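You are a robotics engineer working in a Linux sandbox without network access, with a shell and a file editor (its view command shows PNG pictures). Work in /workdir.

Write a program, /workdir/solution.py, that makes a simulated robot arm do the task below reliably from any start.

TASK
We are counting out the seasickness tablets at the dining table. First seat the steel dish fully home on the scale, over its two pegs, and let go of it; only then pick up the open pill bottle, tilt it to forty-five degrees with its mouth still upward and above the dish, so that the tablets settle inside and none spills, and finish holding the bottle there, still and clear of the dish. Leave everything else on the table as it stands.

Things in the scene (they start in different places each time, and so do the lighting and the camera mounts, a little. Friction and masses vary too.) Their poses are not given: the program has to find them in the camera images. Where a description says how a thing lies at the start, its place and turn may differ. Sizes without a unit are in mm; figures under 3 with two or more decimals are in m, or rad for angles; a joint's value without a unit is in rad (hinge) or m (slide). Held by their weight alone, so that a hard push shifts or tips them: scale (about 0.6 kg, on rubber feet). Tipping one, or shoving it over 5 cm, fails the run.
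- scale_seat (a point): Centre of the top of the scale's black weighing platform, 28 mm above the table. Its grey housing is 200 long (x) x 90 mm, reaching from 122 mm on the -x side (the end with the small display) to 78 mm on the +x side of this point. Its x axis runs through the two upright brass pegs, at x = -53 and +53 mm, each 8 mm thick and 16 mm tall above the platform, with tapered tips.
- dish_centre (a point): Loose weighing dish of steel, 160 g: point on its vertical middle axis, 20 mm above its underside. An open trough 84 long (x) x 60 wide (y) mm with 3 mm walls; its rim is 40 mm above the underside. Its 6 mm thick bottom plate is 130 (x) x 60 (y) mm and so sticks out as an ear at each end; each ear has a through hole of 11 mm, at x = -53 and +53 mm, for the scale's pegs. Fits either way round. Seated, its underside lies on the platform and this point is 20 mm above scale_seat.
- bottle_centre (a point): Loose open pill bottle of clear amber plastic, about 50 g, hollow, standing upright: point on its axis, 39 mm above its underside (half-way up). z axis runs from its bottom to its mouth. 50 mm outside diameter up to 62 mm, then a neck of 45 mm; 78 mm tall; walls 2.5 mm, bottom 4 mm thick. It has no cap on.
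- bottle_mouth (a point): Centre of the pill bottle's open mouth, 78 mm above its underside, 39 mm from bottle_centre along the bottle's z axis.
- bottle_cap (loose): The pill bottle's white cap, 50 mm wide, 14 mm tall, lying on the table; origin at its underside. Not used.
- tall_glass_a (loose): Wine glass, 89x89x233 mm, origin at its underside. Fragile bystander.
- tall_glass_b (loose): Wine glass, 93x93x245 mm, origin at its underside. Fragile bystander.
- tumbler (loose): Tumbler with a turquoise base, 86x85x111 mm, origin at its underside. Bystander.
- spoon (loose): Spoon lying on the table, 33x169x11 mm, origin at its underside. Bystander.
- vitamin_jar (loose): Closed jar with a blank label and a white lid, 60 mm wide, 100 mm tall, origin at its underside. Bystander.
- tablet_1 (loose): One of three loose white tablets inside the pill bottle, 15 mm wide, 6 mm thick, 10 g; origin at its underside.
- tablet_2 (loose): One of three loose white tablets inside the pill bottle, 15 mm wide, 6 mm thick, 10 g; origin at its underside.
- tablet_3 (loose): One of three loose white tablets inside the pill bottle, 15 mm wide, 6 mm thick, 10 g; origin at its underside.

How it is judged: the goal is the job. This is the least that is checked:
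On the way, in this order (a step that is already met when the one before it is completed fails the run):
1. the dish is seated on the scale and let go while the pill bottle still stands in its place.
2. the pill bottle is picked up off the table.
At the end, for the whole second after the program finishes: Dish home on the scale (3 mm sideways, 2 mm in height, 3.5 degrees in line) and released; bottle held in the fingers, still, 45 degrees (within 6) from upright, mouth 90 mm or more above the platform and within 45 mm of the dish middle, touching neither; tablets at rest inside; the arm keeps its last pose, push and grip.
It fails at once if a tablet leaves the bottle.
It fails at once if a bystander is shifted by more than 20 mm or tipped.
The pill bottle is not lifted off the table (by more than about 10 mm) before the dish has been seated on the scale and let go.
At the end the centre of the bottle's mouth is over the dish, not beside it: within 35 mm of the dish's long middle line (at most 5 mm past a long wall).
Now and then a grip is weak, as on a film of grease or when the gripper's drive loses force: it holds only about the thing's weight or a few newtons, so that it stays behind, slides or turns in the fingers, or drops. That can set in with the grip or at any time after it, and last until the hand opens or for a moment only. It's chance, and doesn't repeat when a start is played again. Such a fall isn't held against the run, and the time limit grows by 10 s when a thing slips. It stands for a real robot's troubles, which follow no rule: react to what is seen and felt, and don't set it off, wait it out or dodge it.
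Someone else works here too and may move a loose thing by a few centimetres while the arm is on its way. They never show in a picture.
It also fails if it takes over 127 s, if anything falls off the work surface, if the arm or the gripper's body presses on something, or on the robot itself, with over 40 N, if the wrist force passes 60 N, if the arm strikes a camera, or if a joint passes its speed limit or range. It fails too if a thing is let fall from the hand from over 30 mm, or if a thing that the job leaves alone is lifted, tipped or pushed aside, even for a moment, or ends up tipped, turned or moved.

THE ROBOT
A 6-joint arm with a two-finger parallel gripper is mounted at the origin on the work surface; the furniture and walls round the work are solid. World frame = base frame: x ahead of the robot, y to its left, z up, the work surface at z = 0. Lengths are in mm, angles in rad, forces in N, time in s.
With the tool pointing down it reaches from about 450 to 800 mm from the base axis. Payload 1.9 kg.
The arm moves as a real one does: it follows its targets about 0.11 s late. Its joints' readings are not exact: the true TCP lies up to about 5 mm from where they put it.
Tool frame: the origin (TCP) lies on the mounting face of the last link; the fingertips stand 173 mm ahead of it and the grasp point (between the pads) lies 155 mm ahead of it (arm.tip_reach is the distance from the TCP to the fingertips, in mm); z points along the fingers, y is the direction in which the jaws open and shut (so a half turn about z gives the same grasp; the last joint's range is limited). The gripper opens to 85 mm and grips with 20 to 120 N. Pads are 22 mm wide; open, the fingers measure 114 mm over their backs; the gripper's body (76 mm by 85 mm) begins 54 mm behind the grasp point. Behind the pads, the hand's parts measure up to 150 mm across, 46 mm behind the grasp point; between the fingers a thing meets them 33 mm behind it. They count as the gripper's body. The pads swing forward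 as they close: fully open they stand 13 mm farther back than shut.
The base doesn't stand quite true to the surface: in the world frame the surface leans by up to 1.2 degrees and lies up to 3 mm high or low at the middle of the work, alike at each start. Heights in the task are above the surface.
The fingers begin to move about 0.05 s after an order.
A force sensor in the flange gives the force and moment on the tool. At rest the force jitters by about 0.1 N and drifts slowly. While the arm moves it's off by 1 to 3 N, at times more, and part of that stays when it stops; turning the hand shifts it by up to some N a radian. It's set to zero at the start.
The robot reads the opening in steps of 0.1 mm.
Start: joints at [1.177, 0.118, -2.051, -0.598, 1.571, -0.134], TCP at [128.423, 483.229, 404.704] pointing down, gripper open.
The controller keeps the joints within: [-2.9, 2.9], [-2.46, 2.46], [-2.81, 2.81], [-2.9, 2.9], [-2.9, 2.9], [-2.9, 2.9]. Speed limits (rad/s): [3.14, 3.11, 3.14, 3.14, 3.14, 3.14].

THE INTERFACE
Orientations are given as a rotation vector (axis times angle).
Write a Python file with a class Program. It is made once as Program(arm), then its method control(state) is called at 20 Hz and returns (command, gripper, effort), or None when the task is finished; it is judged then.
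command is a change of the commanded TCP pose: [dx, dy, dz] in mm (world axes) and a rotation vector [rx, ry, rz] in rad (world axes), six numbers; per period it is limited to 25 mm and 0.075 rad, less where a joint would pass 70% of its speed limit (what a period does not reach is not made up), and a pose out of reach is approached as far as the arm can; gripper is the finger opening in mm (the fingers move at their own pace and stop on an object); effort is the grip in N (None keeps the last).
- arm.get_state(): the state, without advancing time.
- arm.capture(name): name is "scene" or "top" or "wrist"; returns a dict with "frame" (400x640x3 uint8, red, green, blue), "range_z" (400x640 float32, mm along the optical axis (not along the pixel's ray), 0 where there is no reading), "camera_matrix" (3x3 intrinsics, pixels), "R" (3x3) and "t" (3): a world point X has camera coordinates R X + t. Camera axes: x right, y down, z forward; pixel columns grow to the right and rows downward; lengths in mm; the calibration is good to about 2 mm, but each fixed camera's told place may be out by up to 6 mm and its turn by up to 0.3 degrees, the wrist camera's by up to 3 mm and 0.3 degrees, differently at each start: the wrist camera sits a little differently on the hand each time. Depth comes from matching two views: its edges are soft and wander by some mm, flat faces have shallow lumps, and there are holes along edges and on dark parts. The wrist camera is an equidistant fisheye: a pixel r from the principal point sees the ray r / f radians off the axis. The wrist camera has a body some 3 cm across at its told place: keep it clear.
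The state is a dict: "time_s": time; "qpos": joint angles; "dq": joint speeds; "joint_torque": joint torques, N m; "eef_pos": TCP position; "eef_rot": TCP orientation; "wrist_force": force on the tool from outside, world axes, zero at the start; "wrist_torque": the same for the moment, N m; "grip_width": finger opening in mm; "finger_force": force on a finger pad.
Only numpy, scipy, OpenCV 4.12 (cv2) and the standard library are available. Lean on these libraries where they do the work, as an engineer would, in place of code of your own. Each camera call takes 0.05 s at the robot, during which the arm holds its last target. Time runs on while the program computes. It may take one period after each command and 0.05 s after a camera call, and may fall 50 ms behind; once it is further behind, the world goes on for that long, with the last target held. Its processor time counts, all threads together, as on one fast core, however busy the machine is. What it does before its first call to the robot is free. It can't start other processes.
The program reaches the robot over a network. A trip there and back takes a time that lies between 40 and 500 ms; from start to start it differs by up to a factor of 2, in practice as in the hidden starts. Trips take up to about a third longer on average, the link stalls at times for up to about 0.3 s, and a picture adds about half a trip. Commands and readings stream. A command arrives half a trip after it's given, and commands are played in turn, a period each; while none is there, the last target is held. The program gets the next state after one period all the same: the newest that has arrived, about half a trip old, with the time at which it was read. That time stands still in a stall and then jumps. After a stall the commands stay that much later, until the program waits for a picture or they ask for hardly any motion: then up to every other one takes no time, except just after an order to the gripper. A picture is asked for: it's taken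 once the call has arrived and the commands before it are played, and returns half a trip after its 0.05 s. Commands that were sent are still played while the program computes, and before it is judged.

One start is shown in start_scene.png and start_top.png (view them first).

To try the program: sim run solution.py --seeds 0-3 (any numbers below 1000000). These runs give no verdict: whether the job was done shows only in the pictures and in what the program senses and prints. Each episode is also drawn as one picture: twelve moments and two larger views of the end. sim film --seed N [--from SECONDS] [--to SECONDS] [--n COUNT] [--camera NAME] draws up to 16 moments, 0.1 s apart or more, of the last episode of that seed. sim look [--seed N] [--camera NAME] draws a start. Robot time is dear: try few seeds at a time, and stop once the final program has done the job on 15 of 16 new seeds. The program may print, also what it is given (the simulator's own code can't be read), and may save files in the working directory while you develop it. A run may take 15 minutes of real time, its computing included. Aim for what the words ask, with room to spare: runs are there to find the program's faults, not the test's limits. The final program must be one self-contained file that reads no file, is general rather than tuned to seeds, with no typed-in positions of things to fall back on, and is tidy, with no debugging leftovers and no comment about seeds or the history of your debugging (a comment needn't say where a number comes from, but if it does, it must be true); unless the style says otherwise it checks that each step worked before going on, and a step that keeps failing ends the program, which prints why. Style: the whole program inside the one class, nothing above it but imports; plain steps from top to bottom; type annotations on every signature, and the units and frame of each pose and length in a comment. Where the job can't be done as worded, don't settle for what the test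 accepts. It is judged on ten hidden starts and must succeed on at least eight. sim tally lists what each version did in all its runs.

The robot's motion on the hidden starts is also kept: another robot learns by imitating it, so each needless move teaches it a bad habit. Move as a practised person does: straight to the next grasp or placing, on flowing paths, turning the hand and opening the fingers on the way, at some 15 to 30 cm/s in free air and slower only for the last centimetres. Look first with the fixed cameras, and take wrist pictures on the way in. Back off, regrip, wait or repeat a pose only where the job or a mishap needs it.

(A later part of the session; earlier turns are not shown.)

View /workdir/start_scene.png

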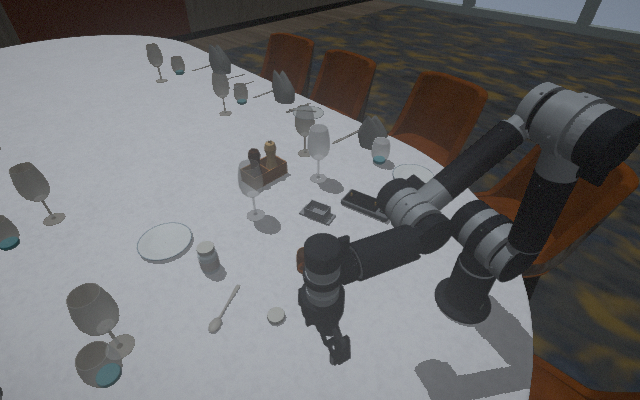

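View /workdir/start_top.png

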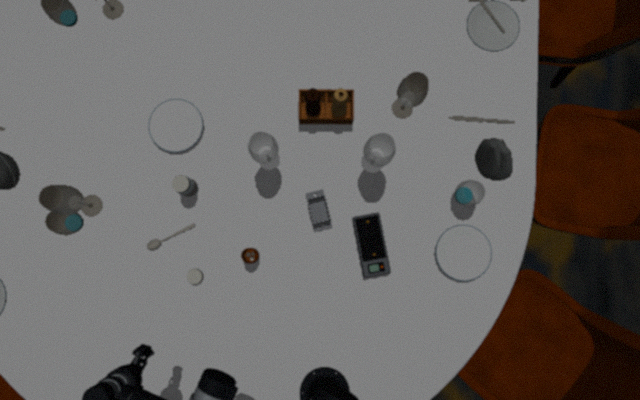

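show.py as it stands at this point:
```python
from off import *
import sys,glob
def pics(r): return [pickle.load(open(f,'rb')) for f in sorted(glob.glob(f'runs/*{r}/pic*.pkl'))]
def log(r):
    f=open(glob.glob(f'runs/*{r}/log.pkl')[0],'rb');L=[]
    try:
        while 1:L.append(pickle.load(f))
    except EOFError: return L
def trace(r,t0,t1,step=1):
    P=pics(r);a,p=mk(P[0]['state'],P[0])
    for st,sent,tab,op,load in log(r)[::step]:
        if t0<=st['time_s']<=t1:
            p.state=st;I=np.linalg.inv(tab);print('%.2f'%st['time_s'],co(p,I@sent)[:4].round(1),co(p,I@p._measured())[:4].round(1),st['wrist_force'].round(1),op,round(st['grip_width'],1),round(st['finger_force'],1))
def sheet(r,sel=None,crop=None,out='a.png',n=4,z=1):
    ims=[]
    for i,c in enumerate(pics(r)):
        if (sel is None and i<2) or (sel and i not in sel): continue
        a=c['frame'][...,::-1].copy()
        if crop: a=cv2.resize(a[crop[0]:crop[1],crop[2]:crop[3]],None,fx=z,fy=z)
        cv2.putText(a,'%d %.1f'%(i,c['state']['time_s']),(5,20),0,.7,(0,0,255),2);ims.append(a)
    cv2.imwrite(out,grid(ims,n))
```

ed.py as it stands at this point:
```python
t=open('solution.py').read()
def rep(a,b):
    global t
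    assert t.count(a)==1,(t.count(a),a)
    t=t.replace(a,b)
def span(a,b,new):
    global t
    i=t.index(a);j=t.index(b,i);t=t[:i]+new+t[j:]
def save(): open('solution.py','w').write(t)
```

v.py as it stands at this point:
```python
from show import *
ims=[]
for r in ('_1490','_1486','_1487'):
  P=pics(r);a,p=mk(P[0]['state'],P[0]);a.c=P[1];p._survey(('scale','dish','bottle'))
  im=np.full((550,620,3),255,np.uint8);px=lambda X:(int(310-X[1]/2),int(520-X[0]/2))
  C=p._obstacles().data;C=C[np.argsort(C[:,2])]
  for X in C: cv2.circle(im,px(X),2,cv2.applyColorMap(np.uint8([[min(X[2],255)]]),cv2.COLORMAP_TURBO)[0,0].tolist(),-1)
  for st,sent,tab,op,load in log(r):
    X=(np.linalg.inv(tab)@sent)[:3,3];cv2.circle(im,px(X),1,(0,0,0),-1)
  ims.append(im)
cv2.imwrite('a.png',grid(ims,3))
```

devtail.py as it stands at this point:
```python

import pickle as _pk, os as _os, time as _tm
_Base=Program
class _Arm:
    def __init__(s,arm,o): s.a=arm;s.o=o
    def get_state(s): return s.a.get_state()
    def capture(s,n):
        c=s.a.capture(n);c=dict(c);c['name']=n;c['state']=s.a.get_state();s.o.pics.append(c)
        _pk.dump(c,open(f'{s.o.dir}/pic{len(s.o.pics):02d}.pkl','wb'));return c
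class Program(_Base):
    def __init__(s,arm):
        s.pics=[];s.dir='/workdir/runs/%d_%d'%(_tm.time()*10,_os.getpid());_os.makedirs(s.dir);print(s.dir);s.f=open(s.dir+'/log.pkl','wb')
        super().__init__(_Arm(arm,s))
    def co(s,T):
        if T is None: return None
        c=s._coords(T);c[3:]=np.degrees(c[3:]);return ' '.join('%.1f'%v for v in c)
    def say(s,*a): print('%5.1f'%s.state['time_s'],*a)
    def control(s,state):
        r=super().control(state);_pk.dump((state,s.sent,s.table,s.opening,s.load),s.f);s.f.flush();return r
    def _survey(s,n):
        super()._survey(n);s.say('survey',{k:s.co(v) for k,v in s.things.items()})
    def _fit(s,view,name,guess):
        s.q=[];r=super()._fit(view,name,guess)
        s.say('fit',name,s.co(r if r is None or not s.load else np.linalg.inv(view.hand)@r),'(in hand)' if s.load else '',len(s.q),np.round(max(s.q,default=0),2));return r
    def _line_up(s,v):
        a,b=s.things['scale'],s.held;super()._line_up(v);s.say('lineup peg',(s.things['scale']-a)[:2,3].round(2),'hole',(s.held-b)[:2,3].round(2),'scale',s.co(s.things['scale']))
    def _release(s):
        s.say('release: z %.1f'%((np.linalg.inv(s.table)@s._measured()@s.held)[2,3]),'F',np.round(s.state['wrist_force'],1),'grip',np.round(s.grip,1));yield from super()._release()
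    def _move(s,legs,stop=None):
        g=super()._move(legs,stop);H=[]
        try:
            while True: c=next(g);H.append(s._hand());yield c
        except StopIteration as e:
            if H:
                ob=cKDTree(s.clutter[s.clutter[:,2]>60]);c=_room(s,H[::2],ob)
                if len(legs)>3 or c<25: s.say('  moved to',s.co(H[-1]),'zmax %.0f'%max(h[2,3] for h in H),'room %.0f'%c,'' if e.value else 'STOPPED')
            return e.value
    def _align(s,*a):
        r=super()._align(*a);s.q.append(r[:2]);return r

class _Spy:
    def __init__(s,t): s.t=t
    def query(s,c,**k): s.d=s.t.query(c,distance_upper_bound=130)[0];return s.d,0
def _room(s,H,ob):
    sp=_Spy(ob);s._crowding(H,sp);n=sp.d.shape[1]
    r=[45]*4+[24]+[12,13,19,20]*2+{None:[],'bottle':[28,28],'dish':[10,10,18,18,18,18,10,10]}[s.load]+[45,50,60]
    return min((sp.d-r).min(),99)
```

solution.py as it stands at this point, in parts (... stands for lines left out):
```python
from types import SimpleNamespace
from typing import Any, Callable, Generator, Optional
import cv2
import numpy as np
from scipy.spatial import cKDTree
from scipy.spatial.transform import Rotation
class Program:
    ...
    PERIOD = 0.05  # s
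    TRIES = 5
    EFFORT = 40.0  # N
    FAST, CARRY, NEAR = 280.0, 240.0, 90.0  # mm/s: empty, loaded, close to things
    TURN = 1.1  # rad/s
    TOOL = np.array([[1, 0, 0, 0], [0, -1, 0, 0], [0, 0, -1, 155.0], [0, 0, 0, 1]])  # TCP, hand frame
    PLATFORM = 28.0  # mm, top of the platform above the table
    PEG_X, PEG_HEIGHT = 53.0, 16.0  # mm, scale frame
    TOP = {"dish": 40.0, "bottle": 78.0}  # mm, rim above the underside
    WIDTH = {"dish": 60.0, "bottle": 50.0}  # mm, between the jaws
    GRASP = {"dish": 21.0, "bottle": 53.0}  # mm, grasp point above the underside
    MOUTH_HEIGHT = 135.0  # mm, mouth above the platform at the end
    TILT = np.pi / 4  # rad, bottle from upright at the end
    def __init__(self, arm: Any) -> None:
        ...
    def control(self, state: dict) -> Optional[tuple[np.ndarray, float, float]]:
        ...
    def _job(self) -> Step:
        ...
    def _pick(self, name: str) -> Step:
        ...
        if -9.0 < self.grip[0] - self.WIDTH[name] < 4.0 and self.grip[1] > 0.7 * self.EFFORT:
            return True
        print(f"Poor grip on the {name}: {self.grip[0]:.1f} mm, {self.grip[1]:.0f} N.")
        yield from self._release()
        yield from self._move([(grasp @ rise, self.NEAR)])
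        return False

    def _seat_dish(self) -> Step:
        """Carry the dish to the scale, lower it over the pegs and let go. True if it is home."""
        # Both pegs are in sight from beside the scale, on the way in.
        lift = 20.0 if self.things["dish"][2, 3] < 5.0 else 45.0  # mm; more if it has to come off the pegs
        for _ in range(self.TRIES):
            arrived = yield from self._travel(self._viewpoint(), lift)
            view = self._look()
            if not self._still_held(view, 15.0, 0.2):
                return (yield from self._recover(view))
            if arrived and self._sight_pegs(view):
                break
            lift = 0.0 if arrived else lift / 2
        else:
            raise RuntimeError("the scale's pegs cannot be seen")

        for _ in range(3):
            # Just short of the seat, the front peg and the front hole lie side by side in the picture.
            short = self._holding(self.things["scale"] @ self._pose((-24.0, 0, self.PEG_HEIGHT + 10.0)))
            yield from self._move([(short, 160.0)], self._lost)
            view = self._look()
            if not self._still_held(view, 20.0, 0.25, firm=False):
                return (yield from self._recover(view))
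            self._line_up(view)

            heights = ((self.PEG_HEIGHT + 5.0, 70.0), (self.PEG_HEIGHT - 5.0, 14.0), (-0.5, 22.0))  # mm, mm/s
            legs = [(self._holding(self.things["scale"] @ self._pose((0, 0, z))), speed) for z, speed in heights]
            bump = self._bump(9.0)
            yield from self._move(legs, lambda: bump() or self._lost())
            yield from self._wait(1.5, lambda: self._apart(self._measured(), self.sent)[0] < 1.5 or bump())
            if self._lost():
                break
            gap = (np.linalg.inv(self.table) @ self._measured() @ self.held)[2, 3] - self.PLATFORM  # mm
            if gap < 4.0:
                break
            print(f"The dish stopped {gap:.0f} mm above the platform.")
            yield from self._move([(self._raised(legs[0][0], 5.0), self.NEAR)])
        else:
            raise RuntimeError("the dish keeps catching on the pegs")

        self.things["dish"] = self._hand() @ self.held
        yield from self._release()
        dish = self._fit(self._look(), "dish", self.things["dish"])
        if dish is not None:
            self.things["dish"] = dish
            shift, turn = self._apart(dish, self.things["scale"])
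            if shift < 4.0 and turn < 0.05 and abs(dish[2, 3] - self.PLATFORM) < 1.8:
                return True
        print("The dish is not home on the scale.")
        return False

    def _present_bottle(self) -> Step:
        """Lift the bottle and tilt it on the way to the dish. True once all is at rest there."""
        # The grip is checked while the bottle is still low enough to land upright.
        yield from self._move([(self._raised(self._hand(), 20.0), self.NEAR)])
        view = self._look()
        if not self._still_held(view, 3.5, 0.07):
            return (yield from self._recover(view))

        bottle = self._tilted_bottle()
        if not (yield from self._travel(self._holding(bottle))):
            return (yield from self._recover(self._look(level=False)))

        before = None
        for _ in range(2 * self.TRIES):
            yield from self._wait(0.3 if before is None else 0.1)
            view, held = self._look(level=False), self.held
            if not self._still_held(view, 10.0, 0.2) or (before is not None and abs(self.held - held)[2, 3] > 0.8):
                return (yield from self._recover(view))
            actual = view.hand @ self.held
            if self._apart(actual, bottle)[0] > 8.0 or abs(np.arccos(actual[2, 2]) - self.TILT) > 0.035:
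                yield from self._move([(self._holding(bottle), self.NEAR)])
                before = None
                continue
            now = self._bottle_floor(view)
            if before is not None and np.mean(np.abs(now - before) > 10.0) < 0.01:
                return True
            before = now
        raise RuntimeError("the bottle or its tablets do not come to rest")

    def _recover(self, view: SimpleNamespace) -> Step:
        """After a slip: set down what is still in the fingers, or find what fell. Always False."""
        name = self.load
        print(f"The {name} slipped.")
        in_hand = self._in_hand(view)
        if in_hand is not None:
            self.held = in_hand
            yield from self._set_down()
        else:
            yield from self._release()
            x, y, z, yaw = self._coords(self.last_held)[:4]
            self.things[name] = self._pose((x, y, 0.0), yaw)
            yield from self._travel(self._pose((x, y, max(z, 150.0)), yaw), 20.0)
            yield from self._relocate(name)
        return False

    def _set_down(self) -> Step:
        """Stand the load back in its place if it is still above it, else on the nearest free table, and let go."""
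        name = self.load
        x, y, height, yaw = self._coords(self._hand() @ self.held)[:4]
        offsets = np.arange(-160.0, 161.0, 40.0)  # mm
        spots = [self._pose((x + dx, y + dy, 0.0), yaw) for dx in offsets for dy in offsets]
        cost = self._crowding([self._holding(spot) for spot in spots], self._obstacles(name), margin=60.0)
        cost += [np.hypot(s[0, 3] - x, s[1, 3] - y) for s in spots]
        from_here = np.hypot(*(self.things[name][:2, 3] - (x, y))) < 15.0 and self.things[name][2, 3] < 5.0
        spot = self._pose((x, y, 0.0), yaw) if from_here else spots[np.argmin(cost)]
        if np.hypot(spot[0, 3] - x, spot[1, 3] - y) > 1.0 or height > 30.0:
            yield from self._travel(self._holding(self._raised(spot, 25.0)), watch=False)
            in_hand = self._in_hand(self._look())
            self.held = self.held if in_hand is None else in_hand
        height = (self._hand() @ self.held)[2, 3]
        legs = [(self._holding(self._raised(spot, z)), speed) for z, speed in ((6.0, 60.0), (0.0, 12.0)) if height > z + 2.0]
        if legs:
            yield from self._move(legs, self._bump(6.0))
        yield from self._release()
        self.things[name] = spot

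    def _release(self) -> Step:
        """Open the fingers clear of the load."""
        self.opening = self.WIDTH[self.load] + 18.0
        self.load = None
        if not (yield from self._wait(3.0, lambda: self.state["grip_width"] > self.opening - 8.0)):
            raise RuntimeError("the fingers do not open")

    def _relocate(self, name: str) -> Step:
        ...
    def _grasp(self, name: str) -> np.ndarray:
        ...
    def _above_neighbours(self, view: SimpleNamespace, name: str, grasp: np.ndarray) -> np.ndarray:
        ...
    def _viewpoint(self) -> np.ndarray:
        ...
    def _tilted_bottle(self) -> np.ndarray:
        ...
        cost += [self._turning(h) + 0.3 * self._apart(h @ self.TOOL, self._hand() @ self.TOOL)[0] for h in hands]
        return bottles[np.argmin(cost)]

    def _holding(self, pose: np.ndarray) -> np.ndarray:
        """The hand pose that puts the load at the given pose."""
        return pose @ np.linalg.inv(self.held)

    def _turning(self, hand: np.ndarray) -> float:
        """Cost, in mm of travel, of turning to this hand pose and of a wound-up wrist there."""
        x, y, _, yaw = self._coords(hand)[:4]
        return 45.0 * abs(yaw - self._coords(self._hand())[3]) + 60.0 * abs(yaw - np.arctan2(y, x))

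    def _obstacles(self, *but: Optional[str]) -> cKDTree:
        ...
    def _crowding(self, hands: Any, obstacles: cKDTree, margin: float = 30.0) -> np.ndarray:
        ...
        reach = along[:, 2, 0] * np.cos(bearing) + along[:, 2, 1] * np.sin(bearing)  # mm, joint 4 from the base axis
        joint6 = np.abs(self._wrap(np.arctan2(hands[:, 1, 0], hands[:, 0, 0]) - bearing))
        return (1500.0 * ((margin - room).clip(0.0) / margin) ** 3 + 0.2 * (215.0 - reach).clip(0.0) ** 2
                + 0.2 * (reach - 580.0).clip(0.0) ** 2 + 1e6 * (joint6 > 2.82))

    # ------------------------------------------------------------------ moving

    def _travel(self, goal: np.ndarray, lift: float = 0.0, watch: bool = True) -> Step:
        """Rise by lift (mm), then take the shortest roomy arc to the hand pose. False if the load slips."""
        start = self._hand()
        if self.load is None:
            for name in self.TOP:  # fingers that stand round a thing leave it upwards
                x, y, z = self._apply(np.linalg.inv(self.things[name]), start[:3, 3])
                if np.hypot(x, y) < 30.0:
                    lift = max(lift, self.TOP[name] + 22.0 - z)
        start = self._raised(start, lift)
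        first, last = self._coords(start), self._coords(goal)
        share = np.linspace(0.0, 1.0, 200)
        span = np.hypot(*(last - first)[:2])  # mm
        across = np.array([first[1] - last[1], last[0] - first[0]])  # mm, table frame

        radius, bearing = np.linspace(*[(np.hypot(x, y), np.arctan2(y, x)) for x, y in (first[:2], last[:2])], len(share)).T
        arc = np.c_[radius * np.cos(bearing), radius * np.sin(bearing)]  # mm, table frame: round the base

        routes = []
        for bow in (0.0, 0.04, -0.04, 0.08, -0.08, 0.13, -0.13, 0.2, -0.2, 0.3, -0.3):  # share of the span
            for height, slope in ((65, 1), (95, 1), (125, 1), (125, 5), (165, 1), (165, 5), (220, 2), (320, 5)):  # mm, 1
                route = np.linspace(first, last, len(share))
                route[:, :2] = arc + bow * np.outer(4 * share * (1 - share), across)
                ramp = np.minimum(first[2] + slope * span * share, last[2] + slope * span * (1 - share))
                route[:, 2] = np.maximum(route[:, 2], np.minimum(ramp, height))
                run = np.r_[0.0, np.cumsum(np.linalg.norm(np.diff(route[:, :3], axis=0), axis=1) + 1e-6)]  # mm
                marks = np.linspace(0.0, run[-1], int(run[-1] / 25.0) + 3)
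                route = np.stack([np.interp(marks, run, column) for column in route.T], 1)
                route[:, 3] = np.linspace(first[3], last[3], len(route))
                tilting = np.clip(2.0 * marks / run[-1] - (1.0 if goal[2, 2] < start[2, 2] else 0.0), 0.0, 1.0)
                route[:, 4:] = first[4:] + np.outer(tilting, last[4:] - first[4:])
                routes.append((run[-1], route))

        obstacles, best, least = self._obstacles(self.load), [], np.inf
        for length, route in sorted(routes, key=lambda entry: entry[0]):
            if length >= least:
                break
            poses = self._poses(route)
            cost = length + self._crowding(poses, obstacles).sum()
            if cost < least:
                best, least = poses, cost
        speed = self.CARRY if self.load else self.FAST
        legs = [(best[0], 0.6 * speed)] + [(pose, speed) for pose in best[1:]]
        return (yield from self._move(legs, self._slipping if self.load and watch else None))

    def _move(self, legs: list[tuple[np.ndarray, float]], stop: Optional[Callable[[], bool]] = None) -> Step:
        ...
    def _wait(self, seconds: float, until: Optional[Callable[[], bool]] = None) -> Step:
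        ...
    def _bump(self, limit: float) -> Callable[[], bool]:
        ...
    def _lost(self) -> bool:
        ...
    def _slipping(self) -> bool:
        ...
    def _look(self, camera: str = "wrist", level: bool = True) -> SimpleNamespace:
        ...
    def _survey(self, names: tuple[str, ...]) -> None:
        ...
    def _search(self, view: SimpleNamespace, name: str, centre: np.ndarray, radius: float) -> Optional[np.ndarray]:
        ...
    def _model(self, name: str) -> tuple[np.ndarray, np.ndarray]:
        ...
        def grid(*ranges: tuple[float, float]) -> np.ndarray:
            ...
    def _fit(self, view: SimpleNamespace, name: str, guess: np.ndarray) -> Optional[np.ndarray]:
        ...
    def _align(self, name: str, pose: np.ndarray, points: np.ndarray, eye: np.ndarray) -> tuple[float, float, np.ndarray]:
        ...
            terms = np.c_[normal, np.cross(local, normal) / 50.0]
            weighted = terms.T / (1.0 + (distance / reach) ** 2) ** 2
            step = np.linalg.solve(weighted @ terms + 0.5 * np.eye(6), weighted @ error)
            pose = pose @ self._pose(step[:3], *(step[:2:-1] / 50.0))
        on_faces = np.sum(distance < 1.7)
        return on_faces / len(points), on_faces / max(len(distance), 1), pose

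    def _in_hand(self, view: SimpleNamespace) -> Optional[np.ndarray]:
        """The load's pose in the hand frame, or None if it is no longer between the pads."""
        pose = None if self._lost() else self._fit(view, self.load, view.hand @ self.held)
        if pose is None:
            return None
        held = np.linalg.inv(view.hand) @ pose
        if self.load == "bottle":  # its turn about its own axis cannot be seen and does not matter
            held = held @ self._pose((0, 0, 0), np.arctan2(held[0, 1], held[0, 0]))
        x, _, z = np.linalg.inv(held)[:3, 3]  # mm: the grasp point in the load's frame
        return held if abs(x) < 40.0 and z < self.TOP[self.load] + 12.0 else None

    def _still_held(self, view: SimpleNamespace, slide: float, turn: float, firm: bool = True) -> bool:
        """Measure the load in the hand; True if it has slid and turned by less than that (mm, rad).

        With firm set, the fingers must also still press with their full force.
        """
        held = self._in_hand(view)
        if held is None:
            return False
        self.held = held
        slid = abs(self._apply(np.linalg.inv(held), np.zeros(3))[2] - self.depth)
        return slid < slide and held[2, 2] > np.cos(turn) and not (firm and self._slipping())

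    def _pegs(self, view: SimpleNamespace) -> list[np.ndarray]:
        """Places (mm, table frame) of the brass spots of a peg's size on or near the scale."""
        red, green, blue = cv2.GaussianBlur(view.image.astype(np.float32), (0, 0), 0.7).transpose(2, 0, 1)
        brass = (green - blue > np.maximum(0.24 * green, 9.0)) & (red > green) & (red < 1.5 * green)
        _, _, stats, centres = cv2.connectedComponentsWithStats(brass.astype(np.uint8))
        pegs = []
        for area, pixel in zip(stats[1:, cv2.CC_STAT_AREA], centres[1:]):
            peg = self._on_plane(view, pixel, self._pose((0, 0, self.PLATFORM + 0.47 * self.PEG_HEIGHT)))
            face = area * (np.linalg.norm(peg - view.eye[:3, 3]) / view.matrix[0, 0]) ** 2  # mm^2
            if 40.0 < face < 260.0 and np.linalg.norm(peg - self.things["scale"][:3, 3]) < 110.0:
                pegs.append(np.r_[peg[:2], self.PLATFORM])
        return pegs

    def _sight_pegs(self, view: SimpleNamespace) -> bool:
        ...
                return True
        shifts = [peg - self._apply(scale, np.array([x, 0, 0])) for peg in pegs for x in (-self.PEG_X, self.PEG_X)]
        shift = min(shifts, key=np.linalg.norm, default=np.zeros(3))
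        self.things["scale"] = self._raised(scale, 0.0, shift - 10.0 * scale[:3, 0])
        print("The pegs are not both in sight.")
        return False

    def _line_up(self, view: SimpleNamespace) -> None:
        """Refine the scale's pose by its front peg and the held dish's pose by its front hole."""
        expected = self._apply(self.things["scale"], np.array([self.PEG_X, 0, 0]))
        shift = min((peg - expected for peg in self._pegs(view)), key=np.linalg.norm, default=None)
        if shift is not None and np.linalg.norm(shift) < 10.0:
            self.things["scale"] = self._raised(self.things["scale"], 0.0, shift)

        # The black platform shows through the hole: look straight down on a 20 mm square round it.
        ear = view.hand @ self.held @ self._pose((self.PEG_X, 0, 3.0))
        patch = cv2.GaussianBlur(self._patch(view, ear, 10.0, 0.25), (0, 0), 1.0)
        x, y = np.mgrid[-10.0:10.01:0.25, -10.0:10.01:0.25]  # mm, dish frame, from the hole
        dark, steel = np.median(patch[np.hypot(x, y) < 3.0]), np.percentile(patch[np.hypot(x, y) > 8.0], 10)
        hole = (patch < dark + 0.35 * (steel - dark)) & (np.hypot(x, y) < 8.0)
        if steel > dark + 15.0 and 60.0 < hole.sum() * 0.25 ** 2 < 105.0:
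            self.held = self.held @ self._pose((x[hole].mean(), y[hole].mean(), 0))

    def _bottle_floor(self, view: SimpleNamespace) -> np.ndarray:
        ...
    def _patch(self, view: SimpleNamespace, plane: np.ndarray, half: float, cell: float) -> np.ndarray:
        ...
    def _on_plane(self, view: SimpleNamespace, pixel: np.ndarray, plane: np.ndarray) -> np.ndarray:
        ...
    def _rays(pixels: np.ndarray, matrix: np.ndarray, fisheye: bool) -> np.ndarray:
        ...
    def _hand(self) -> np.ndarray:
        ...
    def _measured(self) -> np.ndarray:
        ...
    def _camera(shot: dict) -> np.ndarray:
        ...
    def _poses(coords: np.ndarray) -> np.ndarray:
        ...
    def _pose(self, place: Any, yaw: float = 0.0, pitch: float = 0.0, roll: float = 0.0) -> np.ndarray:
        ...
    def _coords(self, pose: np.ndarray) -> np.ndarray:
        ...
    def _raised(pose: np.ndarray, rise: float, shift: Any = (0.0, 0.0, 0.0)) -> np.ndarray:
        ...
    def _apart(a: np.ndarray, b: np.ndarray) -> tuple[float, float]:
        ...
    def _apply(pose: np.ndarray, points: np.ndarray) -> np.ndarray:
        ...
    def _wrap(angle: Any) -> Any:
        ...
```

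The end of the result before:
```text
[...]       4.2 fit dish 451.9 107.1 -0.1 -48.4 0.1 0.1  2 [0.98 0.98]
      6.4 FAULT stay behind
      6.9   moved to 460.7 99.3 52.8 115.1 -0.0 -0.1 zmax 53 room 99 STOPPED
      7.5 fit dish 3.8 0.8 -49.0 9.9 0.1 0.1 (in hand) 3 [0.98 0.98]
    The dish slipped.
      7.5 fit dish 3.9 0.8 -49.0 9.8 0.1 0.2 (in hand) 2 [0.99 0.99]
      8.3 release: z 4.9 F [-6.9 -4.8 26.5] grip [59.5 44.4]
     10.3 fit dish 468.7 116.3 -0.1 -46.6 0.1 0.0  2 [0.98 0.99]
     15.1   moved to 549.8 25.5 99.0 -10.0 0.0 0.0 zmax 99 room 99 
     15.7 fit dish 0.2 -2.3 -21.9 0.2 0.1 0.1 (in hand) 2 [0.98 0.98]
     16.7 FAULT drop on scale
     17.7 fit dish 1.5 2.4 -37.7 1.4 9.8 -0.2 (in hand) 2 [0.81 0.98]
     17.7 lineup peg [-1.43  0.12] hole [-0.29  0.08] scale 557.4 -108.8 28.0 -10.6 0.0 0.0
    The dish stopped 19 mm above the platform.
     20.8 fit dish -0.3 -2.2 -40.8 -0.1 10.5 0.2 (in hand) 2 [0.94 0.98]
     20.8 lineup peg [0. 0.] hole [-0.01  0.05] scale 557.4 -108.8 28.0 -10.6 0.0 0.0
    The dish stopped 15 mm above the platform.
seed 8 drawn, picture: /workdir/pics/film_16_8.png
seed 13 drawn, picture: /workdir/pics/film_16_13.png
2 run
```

```bash
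cd /workdir; python3 -c "
from show import *
trace('_1751',18,21,2)
sheet('_1751',[6,7,8,9],(50,370,150,450),n=4,z=1.5)"
```

View /workdir/a.png

```text
18.25 [491.2 -92.5  74.9  13.7] [491.4 -92.7  75.6  13.6] [-1.5  3.8  0.4] 35.0 70.0 0.2
18.34 [492.8 -91.5  76.   13.8] [491.2 -92.6  75.3  13.6] [-1.6  4.1  0. ] 35.0 70.0 0.1
18.45 [496.3 -89.5  78.6  14.2] [491.1 -92.6  75.2  13.6] [-1.3  4.2  0.4] 35.0 70.0 0.2
18.55 [500.9 -86.8  81.8  14.7] [491.1 -92.6  75.2  13.6] [-1.2  4.1  0.6] 35.0 70.0 0.2
18.65 [504.6 -84.7  84.   15.1] [491.1 -92.5  75.2  13.6] [-1.4  3.8  0.1] 35.0 70.0 0.1
18.75 [506.3 -83.7  84.3  15.3] [491.6 -92.3  75.6  13.6] [-1.5  4.2  0.1] 35.0 65.4 0.0
18.85 [506.6 -83.5  83.2  15.4] [493.5 -90.9  77.1  13.7] [-2.1  4.3 -1.6] 35.0 59.3 45.1
18.95 [506.7 -83.5  81.8  15.4] [496.6 -88.2  79.   14.2] [-6.4  3.1 -2.6] 35.0 59.3 45.1
19.04 [506.7 -83.5  80.4  15.4] [500.1 -84.7  81.2  14.7] [-5.   3.2 -1.9] 35.0 59.3 45.1
19.15 [506.7 -83.5  79.   15.4] [503.7 -82.1  83.   15.2] [-2.4  4.6 -2.6] 35.0 59.3 45.0
19.24 [506.7 -83.5  77.6  15.4] [505.7 -80.8  83.6  15.4] [-2.4  4.9 -1.8] 35.0 59.3 45.1
19.34 [506.7 -83.5  76.   15.4] [506.6 -80.9  83.2  15.5] [-2.2  4.2 -2.1] 35.0 59.3 45.1
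19.45 [506.7 -83.5  74.1  15.4] [506.9 -81.8  82.4  15.4] [-2.3  4.2 -1.7] 35.0 59.3 45.1
19.55 [506.7 -83.5  72.   15.4] [506.9 -82.5  81.2  15.4] [-1.7  4.1 -2.5] 35.0 59.3 45.1
19.65 [506.7 -83.5  69.8  15.4] [507.2 -83.   80.5  15.4] [-4.   5.2  7. ] 35.0 59.3 45.9
19.74 [506.7 -83.5  70.3  15.4] [507.7 -83.2  80.2  15.4] [-5.3  5.9 14.6] 35.0 59.3 46.8
19.85 [506.7 -83.5  73.1  15.4] [508.4 -83.4  79.9  15.4] [-6.4  6.  24.6] 35.0 59.3 47.8
19.95 [506.7 -83.5  79.1  15.4] [509.1 -83.6  79.6  15.4] [-8.7  5.9 35.6] 35.0 59.3 49.0
20.05 [506.7 -83.5  85.8  15.4] [510.  -83.9  79.2  15.5] [-11.2   6.7  45.1] 35.0 59.3 50.0
20.15 [506.7 -83.5  89.8  15.4] [511.  -84.2  78.6  15.5] [-11.6   6.2  51.8] 35.0 59.3 50.6
20.25 [506.7 -83.5  90.9  15.4] [511.2 -84.3  78.4  15.5] [-8.5  5.3 46.7] 35.0 59.3 50.0
20.35 [506.5 -83.5  91.   15.4] [510.9 -84.3  78.8  15.5] [ 4.2  2.  27.8] 35.0 59.3 47.8
20.45 [504.1 -84.1  91.   15.4] [509.1 -83.8  80.2  15.4] [-1.6  3.9  2.9] 35.0 59.3 45.6
20.55 [497.2 -85.8  91.   15.4] [507.  -83.1  83.4  15.3] [-2.7  4.3 -2.8] 35.0 59.3 45.1
20.65 [488.8 -87.8  91.   15.4] [507.  -83.1  88.8  15.3] [-2.1  4.5 -2. ] 35.0 59.3 45.0
20.75 [484.2 -88.9  91.   15.4] [507.1 -83.2  91.1  15.3] [-2.   4.3 -2.4] 35.0 59.3 45.0
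20.85 [483.3 -89.1  91.   15.4] [506.9 -83.1  91.2  15.4] [-1.9  4.4 -2.1] 35.0 59.3 45.1
20.95 [483.4 -89.2  91.   15.4] [504.1 -83.4  90.2  15.4] [-1.5  4.4 -2.8] 35.0 59.3 45.0
```

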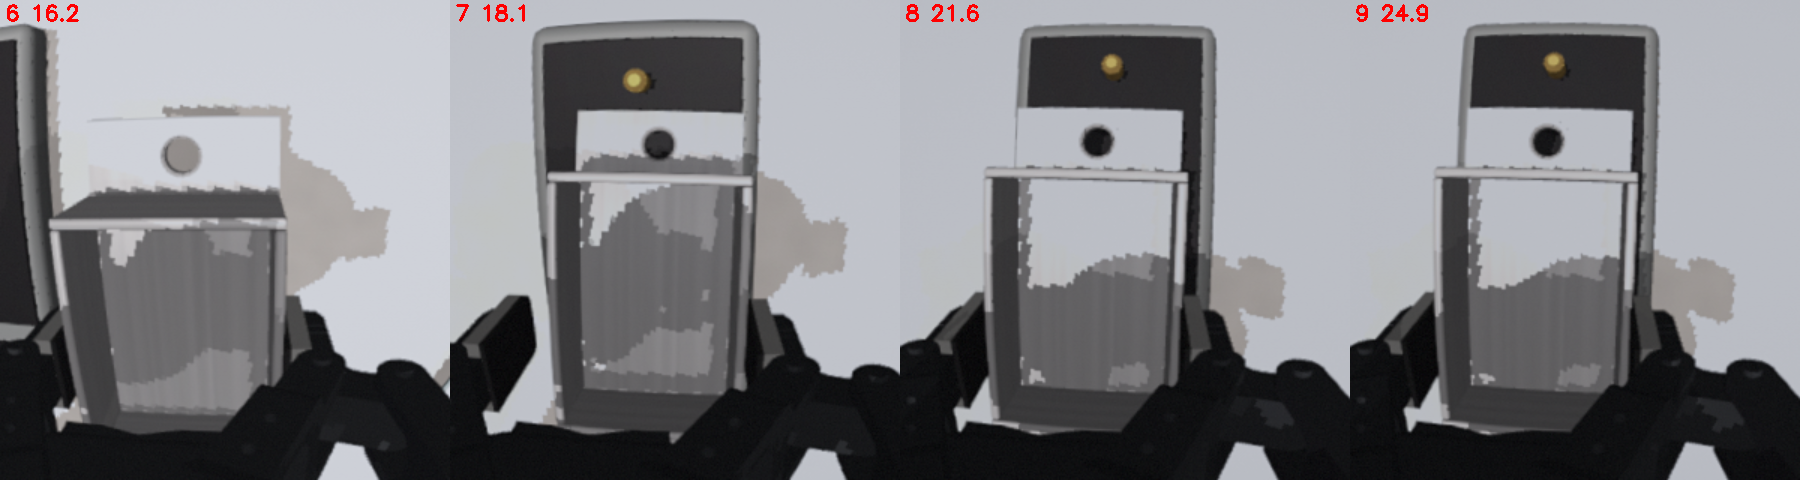

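```bash
cd /workdir; python3 - <<'E'
from ed import *
span("    def _seat_dish(",'''        self.things["dish"] = self._hand() @ self.held''','''    def _seat_dish(self) -> Step:
        """Carry the dish to the scale, lower it over the pegs and let go. True if it is home."""
        lift = 25.0 if self.things["dish"][2, 3] < 5.0 else 45.0  # mm; more if it has to come off the pegs
        for _ in range(self.TRIES):
            # Both pegs are in sight from beside the scale, on the way in.
            arrived = yield from self._travel(self._viewpoint(), lift, self._slipping)
            lift = 0.0
            view = self._look()
            if not self._still_held(view, 12.0, 0.1) or self._slipping():
                return (yield from self._recover(view))
            if not (arrived and self._sight_pegs(view)):
                continue

            # Just short of the seat, the front peg and the front hole lie side by side in the picture.
            yield from self._move([(self._over_seat(-24.0, self.PEG_HEIGHT + 10.0), 160.0)])
            view = self._look()
            if not self._still_held(view, 12.0, 0.1):
                return (yield from self._recover(view))
            if self._line_up(view) and (yield from self._lower_dish()):
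                break
            lift = 20.0
        else:
            raise RuntimeError("the dish's holes cannot be brought over the pegs")

''')
rep('''    def _present_bottle(''','''    def _lower_dish(self) -> Step:
        """Lower the dish, slowest past the pegs' tips. False if it is still held and has caught on them."""
        stages = ((self.PEG_HEIGHT + 5.0, 70.0), (self.PEG_HEIGHT + 1.0, 20.0),
                  (self.PEG_HEIGHT - 6.0, 8.0), (-0.5, 20.0))  # mm above the platform, mm/s
        bump = self._bump(7.0)
        yield from self._move([(self._over_seat(0.0, z), speed) for z, speed in stages], lambda: bump() or self._lost())
        yield from self._wait(1.5, lambda: self._apart(self._measured(), self.sent)[0] < 1.5 or bump())
        gap = (np.linalg.inv(self.table) @ self._measured() @ self.held)[2, 3] - self.PLATFORM  # mm
        if gap < 6.0 or self._lost():
            return True
        print(f"The dish stopped {gap:.0f} mm above the platform.")
        return False

    def _present_bottle(''')
rep('''    def _turning(''','''    def _over_seat(self, x: float, z: float) -> np.ndarray:
        """The hand pose that holds the dish level and in line at x and z (mm, scale frame)."""
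        return self._holding(self.things["scale"] @ self._pose((x, 0, z)))

    def _turning(''')
rep("+ 60.0 * abs(yaw - np.arctan2","+ 90.0 * abs(yaw - np.arctan2")
rep("if not self._still_held(view, 3.5, 0.07):","if not self._still_held(view, 3.5, 0.07) or self._slipping():")
rep("self._travel(self._holding(bottle))):","self._travel(self._holding(bottle), 0.0, self._slipping)):")
rep('''            if not self._still_held(view, 10.0, 0.2) or (before is not None and abs(self.held - held)[2, 3] > 0.8):
''','''            in_place = self._still_held(view, 10.0, 0.2)
            creeping = before is not None and abs(self.held[2, 3] - held[2, 3]) > 0.8
            if not in_place or creeping or self._slipping():
''')
rep(", firm: bool = True","")
rep('''(mm, rad).

        With firm set, the fingers must also still press with their full force.
        """''','''(mm, rad)."""''')
rep(" and not (firm and self._slipping())","")
span("    def _recover(","    def _release(",'''    def _recover(self, view: SimpleNamespace) -> Step:
        """After a slip: set down what is still in the fingers, or find what fell. Always False."""
        name = self.load
        print(f"The {name} slipped.")
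        if self._still_held(view, 30.0, 0.8) and (yield from self._set_down()):
            return False
        yield from self._release()
        x, y, z, yaw = self._coords(self.last_held)[:4]
        self.things[name] = self._pose((x, y, 0.0), yaw)
        yield from self._travel(self._pose((x, y, max(z, 150.0)), yaw), 20.0)
        yield from self._relocate(name)
        return False

    def _set_down(self) -> Step:
        """Stand the load on the table and let go of it. False if it is lost on the way."""
        name = self.load
        x, y, height, yaw = self._coords(self._hand() @ self.held)[:4]
        spot = self._pose((x, y, 0.0), yaw)
        if height > 30.0 or self._apart(spot, self.things[name])[0] > 15.0:  # it has left its own place
            offsets = np.arange(-160.0, 161.0, 40.0)  # mm
            spots = [self._raised(spot, 0.0, (dx, dy, 0.0)) for dx in offsets for dy in offsets]
            cost = self._crowding([self._holding(free) for free in spots], self._obstacles(name), margin=60.0)
            spot = spots[np.argmin(cost + [self._apart(free, spot)[0] for free in spots])]
            over_scale = self._apart(self._hand() @ self.held, self.things["scale"])[0] < 80.0
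            lift = max(0.0, self.PLATFORM + self.PEG_HEIGHT + 20.0 - height) if over_scale else 0.0
            yield from self._travel(self._holding(self._raised(spot, 25.0)), lift, self._lost)
            if not self._still_held(self._look(), 30.0, 0.8):
                return False

        height = (self._hand() @ self.held)[2, 3]
        stages = ((6.0, 60.0), (0.0, 12.0))  # mm above the table, mm/s
        legs = [(self._holding(self._raised(spot, z)), speed) for z, speed in stages if height > z + 2.0]
        if legs:
            yield from self._move(legs, self._bump(6.0))
        yield from self._release()
        self.things[name] = spot
        return True

''')
rep('''lift: float = 0.0, watch: bool = True) -> Step:
        """Rise by lift (mm), then take the shortest roomy arc to the hand pose. False if the load slips."""''',
'''lift: float = 0.0, stop: Optional[Callable[[], bool]] = None) -> Step:
        """Rise by lift (mm), then take the shortest roomy arc to the hand pose. False if stop() ended it early."""''')
rep('''        return (yield from self._move(legs, self._slipping if self.load and watch else None))
''','''        if (yield from self._move(legs, stop)):
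            return True
        yield from self._wait(0.25)  # the arm comes to rest
        return False
''')
# merge _in_hand into _still_held
span("    def _in_hand(","    def _pegs(",'''    def _still_held(self, view: SimpleNamespace, slide: float, turn: float) -> bool:
        """Measure the load in the hand; True if it is between the pads and has slid and turned less (mm, rad)."""
        pose = None if self._lost() else self._fit(view, self.load, view.hand @ self.held)
        if pose is None:
            return False
        held = np.linalg.inv(view.hand) @ pose
        if self.load == "bottle":  # its turn about its own axis cannot be seen and does not matter
            held = held @ self._pose((0, 0, 0), np.arctan2(held[0, 1], held[0, 0]))
        x, _, z = np.linalg.inv(held)[:3, 3]  # mm: the grasp point in the load's frame
        if abs(x) > 40.0 or z > self.TOP[self.load] + 11.0:
            return False
        self.held = held
        return abs(z - self.depth) < slide and held[2, 2] > np.cos(turn)

''')
rep('''    def _line_up(self, view: SimpleNamespace) -> None:
        """Refine the scale's pose by its front peg and the held dish's pose by its front hole."""''','''    def _line_up(self, view: SimpleNamespace) -> bool:
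        """Refine the scale's pose by its front peg and the dish's by its front hole. False if the peg is astray."""''')
rep('''        if shift is not None and np.linalg.norm(shift) < 10.0:
            self.things["scale"] = self._raised(self.things["scale"], 0.0, shift)
''','''        if shift is None or np.linalg.norm(shift) > 5.0:
            print("The front peg is not where it was seen.")
            return False
        self.things["scale"] = self._raised(self.things["scale"], 0.0, shift)
''')
rep('''y[hole].mean(), 0))
''','''y[hole].mean(), 0))
        return True
''')
save()
t=open('devtail.py').read()
t=t.replace("super()._line_up(v);","r=super()._line_up(v);").replace("'scale',s.co(s.things['scale']))","'scale',s.co(s.things['scale']));return r")
open('devtail.py','w').write(t)
t=open('fault.py').read()
t=t.replace("s.k=12","s.k=16").replace("s.k=8","s.k=14")
open('fault.py','w').write(t)
E
cat solution.py devtail.py fault.py > devf.py; sim run devf.py --seeds 8,13
```

```text
seed 8: ran (53.55 s, 1.99 s of it while the program computed)
  peaks (forces smoothed over 0.04 s; joint_speed as a share of its limit): {'wrist_N': 6.06, 'joint_speed': 0.34}; upsets: ['dish was moved 16 mm at 4.7 s']
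  printed:
    /workdir/runs/17992148495_1836
      1.0 survey {'scale': '509.3 -84.3 28.0 15.0 0.0 0.0', 'dish': '377.0 -270.0 0.0 -20.0 0.0 0.0', 'bottle': '530.0 177.0 0.0 -90.0 0.0 0.0'}
      4.9   moved to 377.0 -270.0 68.0 -20.0 0.0 0.0 zmax 230 room 99 
      5.7 fit dish 388.1 -256.4 -0.2 -20.9 -0.0 -0.1  2 [0.99 0.99]
      7.8 FAULT stay behind
      8.2   moved to 421.9 -244.0 64.5 -10.3 -0.0 -0.0 zmax 64 room 99 STOPPED
      9.1 fit dish -7.5 -16.4 -66.4 -6.8 3.8 0.2 (in hand) 16 [0.7  0.85]
    The dish slipped.
      9.1 fit dish -7.5 -16.4 -66.4 -6.8 3.8 0.2 (in hand) 16 [0.7  0.85]
      9.1 release: z 44.1 F [-1.2  6.4 -0. ] grip [59.5 43.8]
     10.7   moved to 391.4 -254.3 150.0 -19.5 0.0 0.0 zmax 150 room 99 
     11.3 fit dish 391.9 -254.0 -0.1 -17.1 -0.1 -0.0  2 [0.97 0.97]
     12.1   moved to 391.9 -253.9 67.9 -17.1 -0.1 -0.0 zmax 150 room 99 
     12.7 fit dish 391.9 -253.5 -0.1 -17.0 0.1 -0.1  2 [0.98 0.99]
     14.6   moved to 391.9 -253.5 23.3 -17.0 0.1 -0.1 zmax 23 room 99 STOPPED
     15.5 fit dish -0.0 0.1 -23.6 -0.2 0.0 -0.0 (in hand) 2 [0.99 0.99]
    The dish slipped.
     15.5 fit dish -0.0 0.1 -23.6 -0.2 0.0 -0.0 (in hand) 2 [0.99 0.99]
     15.5 release: z 0.2 F [-1.2  7.4 -0.6] grip [59.5 43.9]
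     17.4 fit dish 392.2 -254.0 -0.1 -17.1 -0.1 0.1  2 [0.99 0.99]
     20.4   moved to 512.6 -212.8 99.0 15.0 0.0 0.0 zmax 99 room 99 
     21.0 fit dish -0.1 -0.0 -21.8 -0.3 0.1 -0.2 (in hand) 2 [0.99 0.99]
     22.0 FAULT drop on scale
     22.9 fit dish 1.0 -4.8 -38.1 -0.5 9.8 -0.0 (in hand) 2 [0.89 0.97]
    The dish slipped.
     22.9 fit dish 0.8 -4.8 -37.9 -0.7 10.0 -0.3 (in hand) 2 [0.79 0.98]
     23.9   moved to 486.3 -211.0 103.3 13.9 -4.0 0.2 zmax 124 room 99 STOPPED
     24.8 release: z 67.5 F [-2.   4.5 -0.1] grip [59.5 44.6]
     26.4   moved to 489.3 -101.7 150.0 14.1 0.0 0.0 zmax 150 room 99 
     27.1 fit dish 494.0 -95.7 39.0 12.2 9.7 0.1  5 [0.7  0.97]
     27.9   moved to 505.2 -93.5 106.0 12.2 9.7 0.1 zmax 149 room 99 
     28.4 fit dish 494.3 -95.4 39.1 12.2 9.7 -0.1  5 [0.72 0.98]
     31.6   moved to 514.4 -215.5 99.0 13.6 0.0 0.0 zmax 103 room 99 
     32.2 fit dish -0.3 -0.0 -22.0 -360.1 0.0 -0.1 (in hand) 2 [0.99 0.99]
     34.0 fit dish -0.3 0.0 -22.0 -0.1 0.1 0.1 (in hand) 2 [0.9  0.99]
     34.0 lineup peg [1.08 1.12] hole [-0.08  0.43] scale 515.1 -86.0 28.0 13.6 0.0 0.0
     36.5   moved to 515.6 -86.3 49.5 13.7 -0.1 -0.1 zmax 75 room 99 
     36.8 release: z 28.5 F [-1.8  4.4 -1.7] grip [59.4 48.7]
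     38.0 fit dish 515.8 -86.3 28.2 13.7 0.0 -0.0  2 [0.77 0.99]
     39.8   moved to 530.0 177.0 106.0 13.7 0.0 0.0 zmax 125 room 99 
     40.5 fit bottle 534.2 176.7 -0.3 -90.8 -0.1 0.3  2 [0.89 0.96]
     43.6 fit bottle 0.5 0.1 -72.9 0.2 0.1 -0.0 (in hand) 3 [0.94 0.97]
    The bottle slipped.
     43.6 fit bottle 0.5 0.1 -73.0 -1.3 0.2 -0.1 (in hand) 2 [0.95 0.98]
     43.6 release: z -0.0 F [-2.1  4.2 -0.2] grip [44.9 41.4]
     45.4 fit bottle 534.4 176.3 -0.3 -90.9 -0.3 0.3  2 [0.9  0.96]
     48.6 fit bottle -0.7 0.5 -54.2 -0.6 0.3 0.5 (in hand) 2 [0.99 0.99]
     50.5   moved to 513.4 -103.1 146.2 -9.3 -0.2 -45.5 zmax 165 room 99 
     51.4 fit bottle -0.7 0.6 -54.2 -0.6 0.2 0.5 (in hand) 2 [0.97 0.98]
     52.1 fit bottle -0.7 0.4 -54.2 0.9 0.2 0.3 (in hand) 2 [0.98 0.99]
    Done: the dish is seated and the bottle is held tilted above it.
seed 13: ran (44.39 s, 1.89 s of it while the program computed)
  peaks (forces smoothed over 0.04 s; joint_speed as a share of its limit): {'wrist_N': 8.11, 'joint_speed': 0.45}; upsets: ['dish was moved 32 mm at 3.0 s']
  printed:
    /workdir/runs/17992148493_1835
      1.1 survey {'scale': '557.7 -102.8 28.0 -10.0 0.0 0.0', 'dish': '467.0 135.0 0.0 -50.0 0.0 0.0', 'bottle': '686.0 114.0 0.0 -90.0 0.0 0.0'}
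      3.6   moved to 467.0 135.0 68.0 -50.0 0.0 0.0 zmax 240 room 99 
      4.3 fit dish 448.7 103.3 -0.1 -48.2 0.1 -0.0  2 [0.98 0.98]
      6.5 FAULT stay behind
      7.0   moved to 483.8 75.5 67.8 -33.9 0.0 -0.0 zmax 68 room 99 STOPPED
      7.9 fit dish -12.1 -9.4 -70.9 -14.4 4.1 0.0 (in hand) 16 [0.7  0.84]
    The dish slipped.
      7.9 fit dish -12.1 -9.4 -70.9 -14.4 4.1 0.0 (in hand) 16 [0.7  0.84]
      7.9 release: z 48.1 F [ 3.4  2.2 -0.1] grip [59.5 44.2]
      9.5   moved to 451.5 101.4 150.0 -45.9 0.0 0.0 zmax 150 room 99 
     10.2 fit dish 447.4 100.8 -0.1 -47.4 -0.0 0.1  2 [0.97 0.97]
     11.0   moved to 447.3 100.7 67.9 -47.4 -0.0 0.1 zmax 149 room 99 
     11.6 fit dish 446.7 101.4 -0.1 -48.2 0.0 -0.1  2 [0.98 0.98]
     14.6   moved to 549.8 25.5 99.0 -10.0 0.0 0.0 zmax 99 room 99 
     15.3 fit dish -1.0 -2.3 -21.9 -0.0 0.0 0.1 (in hand) 2 [0.98 0.99]
     16.3 FAULT drop on scale
     17.2 fit dish 0.4 2.4 -37.3 1.2 9.6 -0.1 (in hand) 2 [0.8  0.98]
    The dish slipped.
     17.2 fit dish 0.4 2.5 -37.2 0.9 9.7 -0.2 (in hand) 2 [0.73 0.97]
     18.3   moved to 531.2 -232.0 90.5 -10.5 -5.6 0.2 zmax 124 room 84 STOPPED
     19.2 release: z 55.9 F [ 2.6  2.1 -0.1] grip [59.5 43.9]
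     20.9   moved to 536.6 -119.8 150.0 -10.4 0.0 0.0 zmax 150 room 99 
     21.5 fit dish 536.5 -101.0 39.0 -9.7 9.6 -0.2  5 [0.65 0.97]
     22.3   moved to 547.7 -102.8 106.1 -9.7 9.6 -0.2 zmax 149 room 53 
     23.0 fit dish 537.2 -100.5 39.1 -9.8 9.6 0.2  5 [0.66 0.97]
     26.1   moved to 552.2 19.4 99.0 -10.5 0.0 0.0 zmax 103 room 60 
     26.8 fit dish -0.3 -2.3 -22.1 0.2 0.0 -0.1 (in hand) 2 [0.99 0.99]
     28.7 fit dish -0.3 -2.5 -22.0 0.1 0.0 -0.4 (in hand) 2 [0.9  0.99]
     28.7 lineup peg [-1.26  0.22] hole [-0.09  0.11] scale 557.4 -108.8 28.0 -10.7 0.0 0.0
     31.1   moved to 558.2 -106.6 49.5 -10.8 -0.0 0.4 zmax 77 room 63 
     31.4 release: z 28.6 F [ 2.8  1.8 -2. ] grip [59.4 48.3]
     32.7 fit dish 557.9 -108.9 28.3 -10.8 0.1 -0.1  2 [0.77 0.98]
     34.9   moved to 686.0 114.0 106.0 -100.8 0.0 0.0 zmax 125 room 9 
     35.5 fit bottle 677.9 110.2 -0.1 -89.8 -0.3 -0.4  2 [0.88 0.95]
     36.7   moved to 678.3 110.5 52.9 -100.8 -0.4 -0.4 zmax 104 room 9 
     38.2   moved to 678.3 110.5 72.9 -100.8 -0.4 -0.4 zmax 73 room 16 
     38.8 fit bottle -0.8 -2.3 -54.2 0.4 0.5 0.1 (in hand) 2 [0.99 0.99]
     41.1   moved to 555.4 -123.8 144.5 -10.7 -0.3 -45.1 zmax 165 room 16 
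     42.1 fit bottle -0.8 -2.0 -54.1 1.1 0.5 0.3 (in hand) 2 [0.98 0.98]
     42.9 fit bottle -0.8 -2.0 -54.2 -1.1 0.5 0.4 (in hand) 2 [0.96 0.98]
    Done: the dish is seated and the bottle is held tilted above it.
seed 8 drawn, picture: /workdir/pics/film_18_8.png
seed 13 drawn, picture: /workdir/pics/film_18_13.png
2 run
```

```bash
cd /workdir; sim film --seed 13 --from 34 --to 39.5 --n 6 --camera top; cat > v.py <<'E'
from show import *
P=pics('_1835');a,p=mk(P[0]['state'],P[0]);a.c=P[1];p._survey(('scale','dish','bottle'))
p.opening=78
class Spy:
    def __init__(s,t): s.t=t
    def query(s,c,**k): s.d,s.i=s.t.query(c);return s.d,0
sp=Spy(p._obstacles('bottle','dish'));r=np.array([45]*4+[24]+[12,13,19,20]*2+[45,50,60])
for y in range(-150,181,30):
    c=p._crowding([p._pose((678,110,53),np.radians(y))],sp);g=sp.d[0]-r;k=g.argmin();print(y,c.round(),k,g[k].round(),sp.t.data[sp.i[0,k]])
C=p.clutter;m=(np.hypot(C[:,0]-760,C[:,1]-190)<90)&(C[:,2]>200);print(C[m].min(0),C[m].max(0))
sheet('_1835',[1,len(P)-4,len(P)-3],n=3)
E
python3 v.py; ls -t pics|head -1
```

View /workdir/a.png

```text
picture: /workdir/pics/part_0_13.png
-150 [113.] 0 17.0 [720. 156. 150.]
-120 [113.] 0 17.0 [720. 156. 150.]
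-90 [224.] 12 14.0 [732. 144. 132.]
-60 [3034.] 12 -8.0 [732. 144. 132.]
-30 [2994.] 12 -8.0 [714. 162. 132.]
0 [358.] 12 11.0 [708. 168. 138.]
30 [2488.] 4 -6.0 [750. 144. 174.]
60 [6842.] 4 -20.0 [732. 156. 174.]
90 [4893.] 4 -14.0 [708. 180. 180.]
120 [3034.] 8 -8.0 [732. 144. 132.]
150 [2994.] 8 -8.0 [714. 162. 132.]
180 [1000358.] 8 11.0 [708. 168. 138.]
[714. 144. 204.] [774. 216. 222.]
part_0_13.png
```

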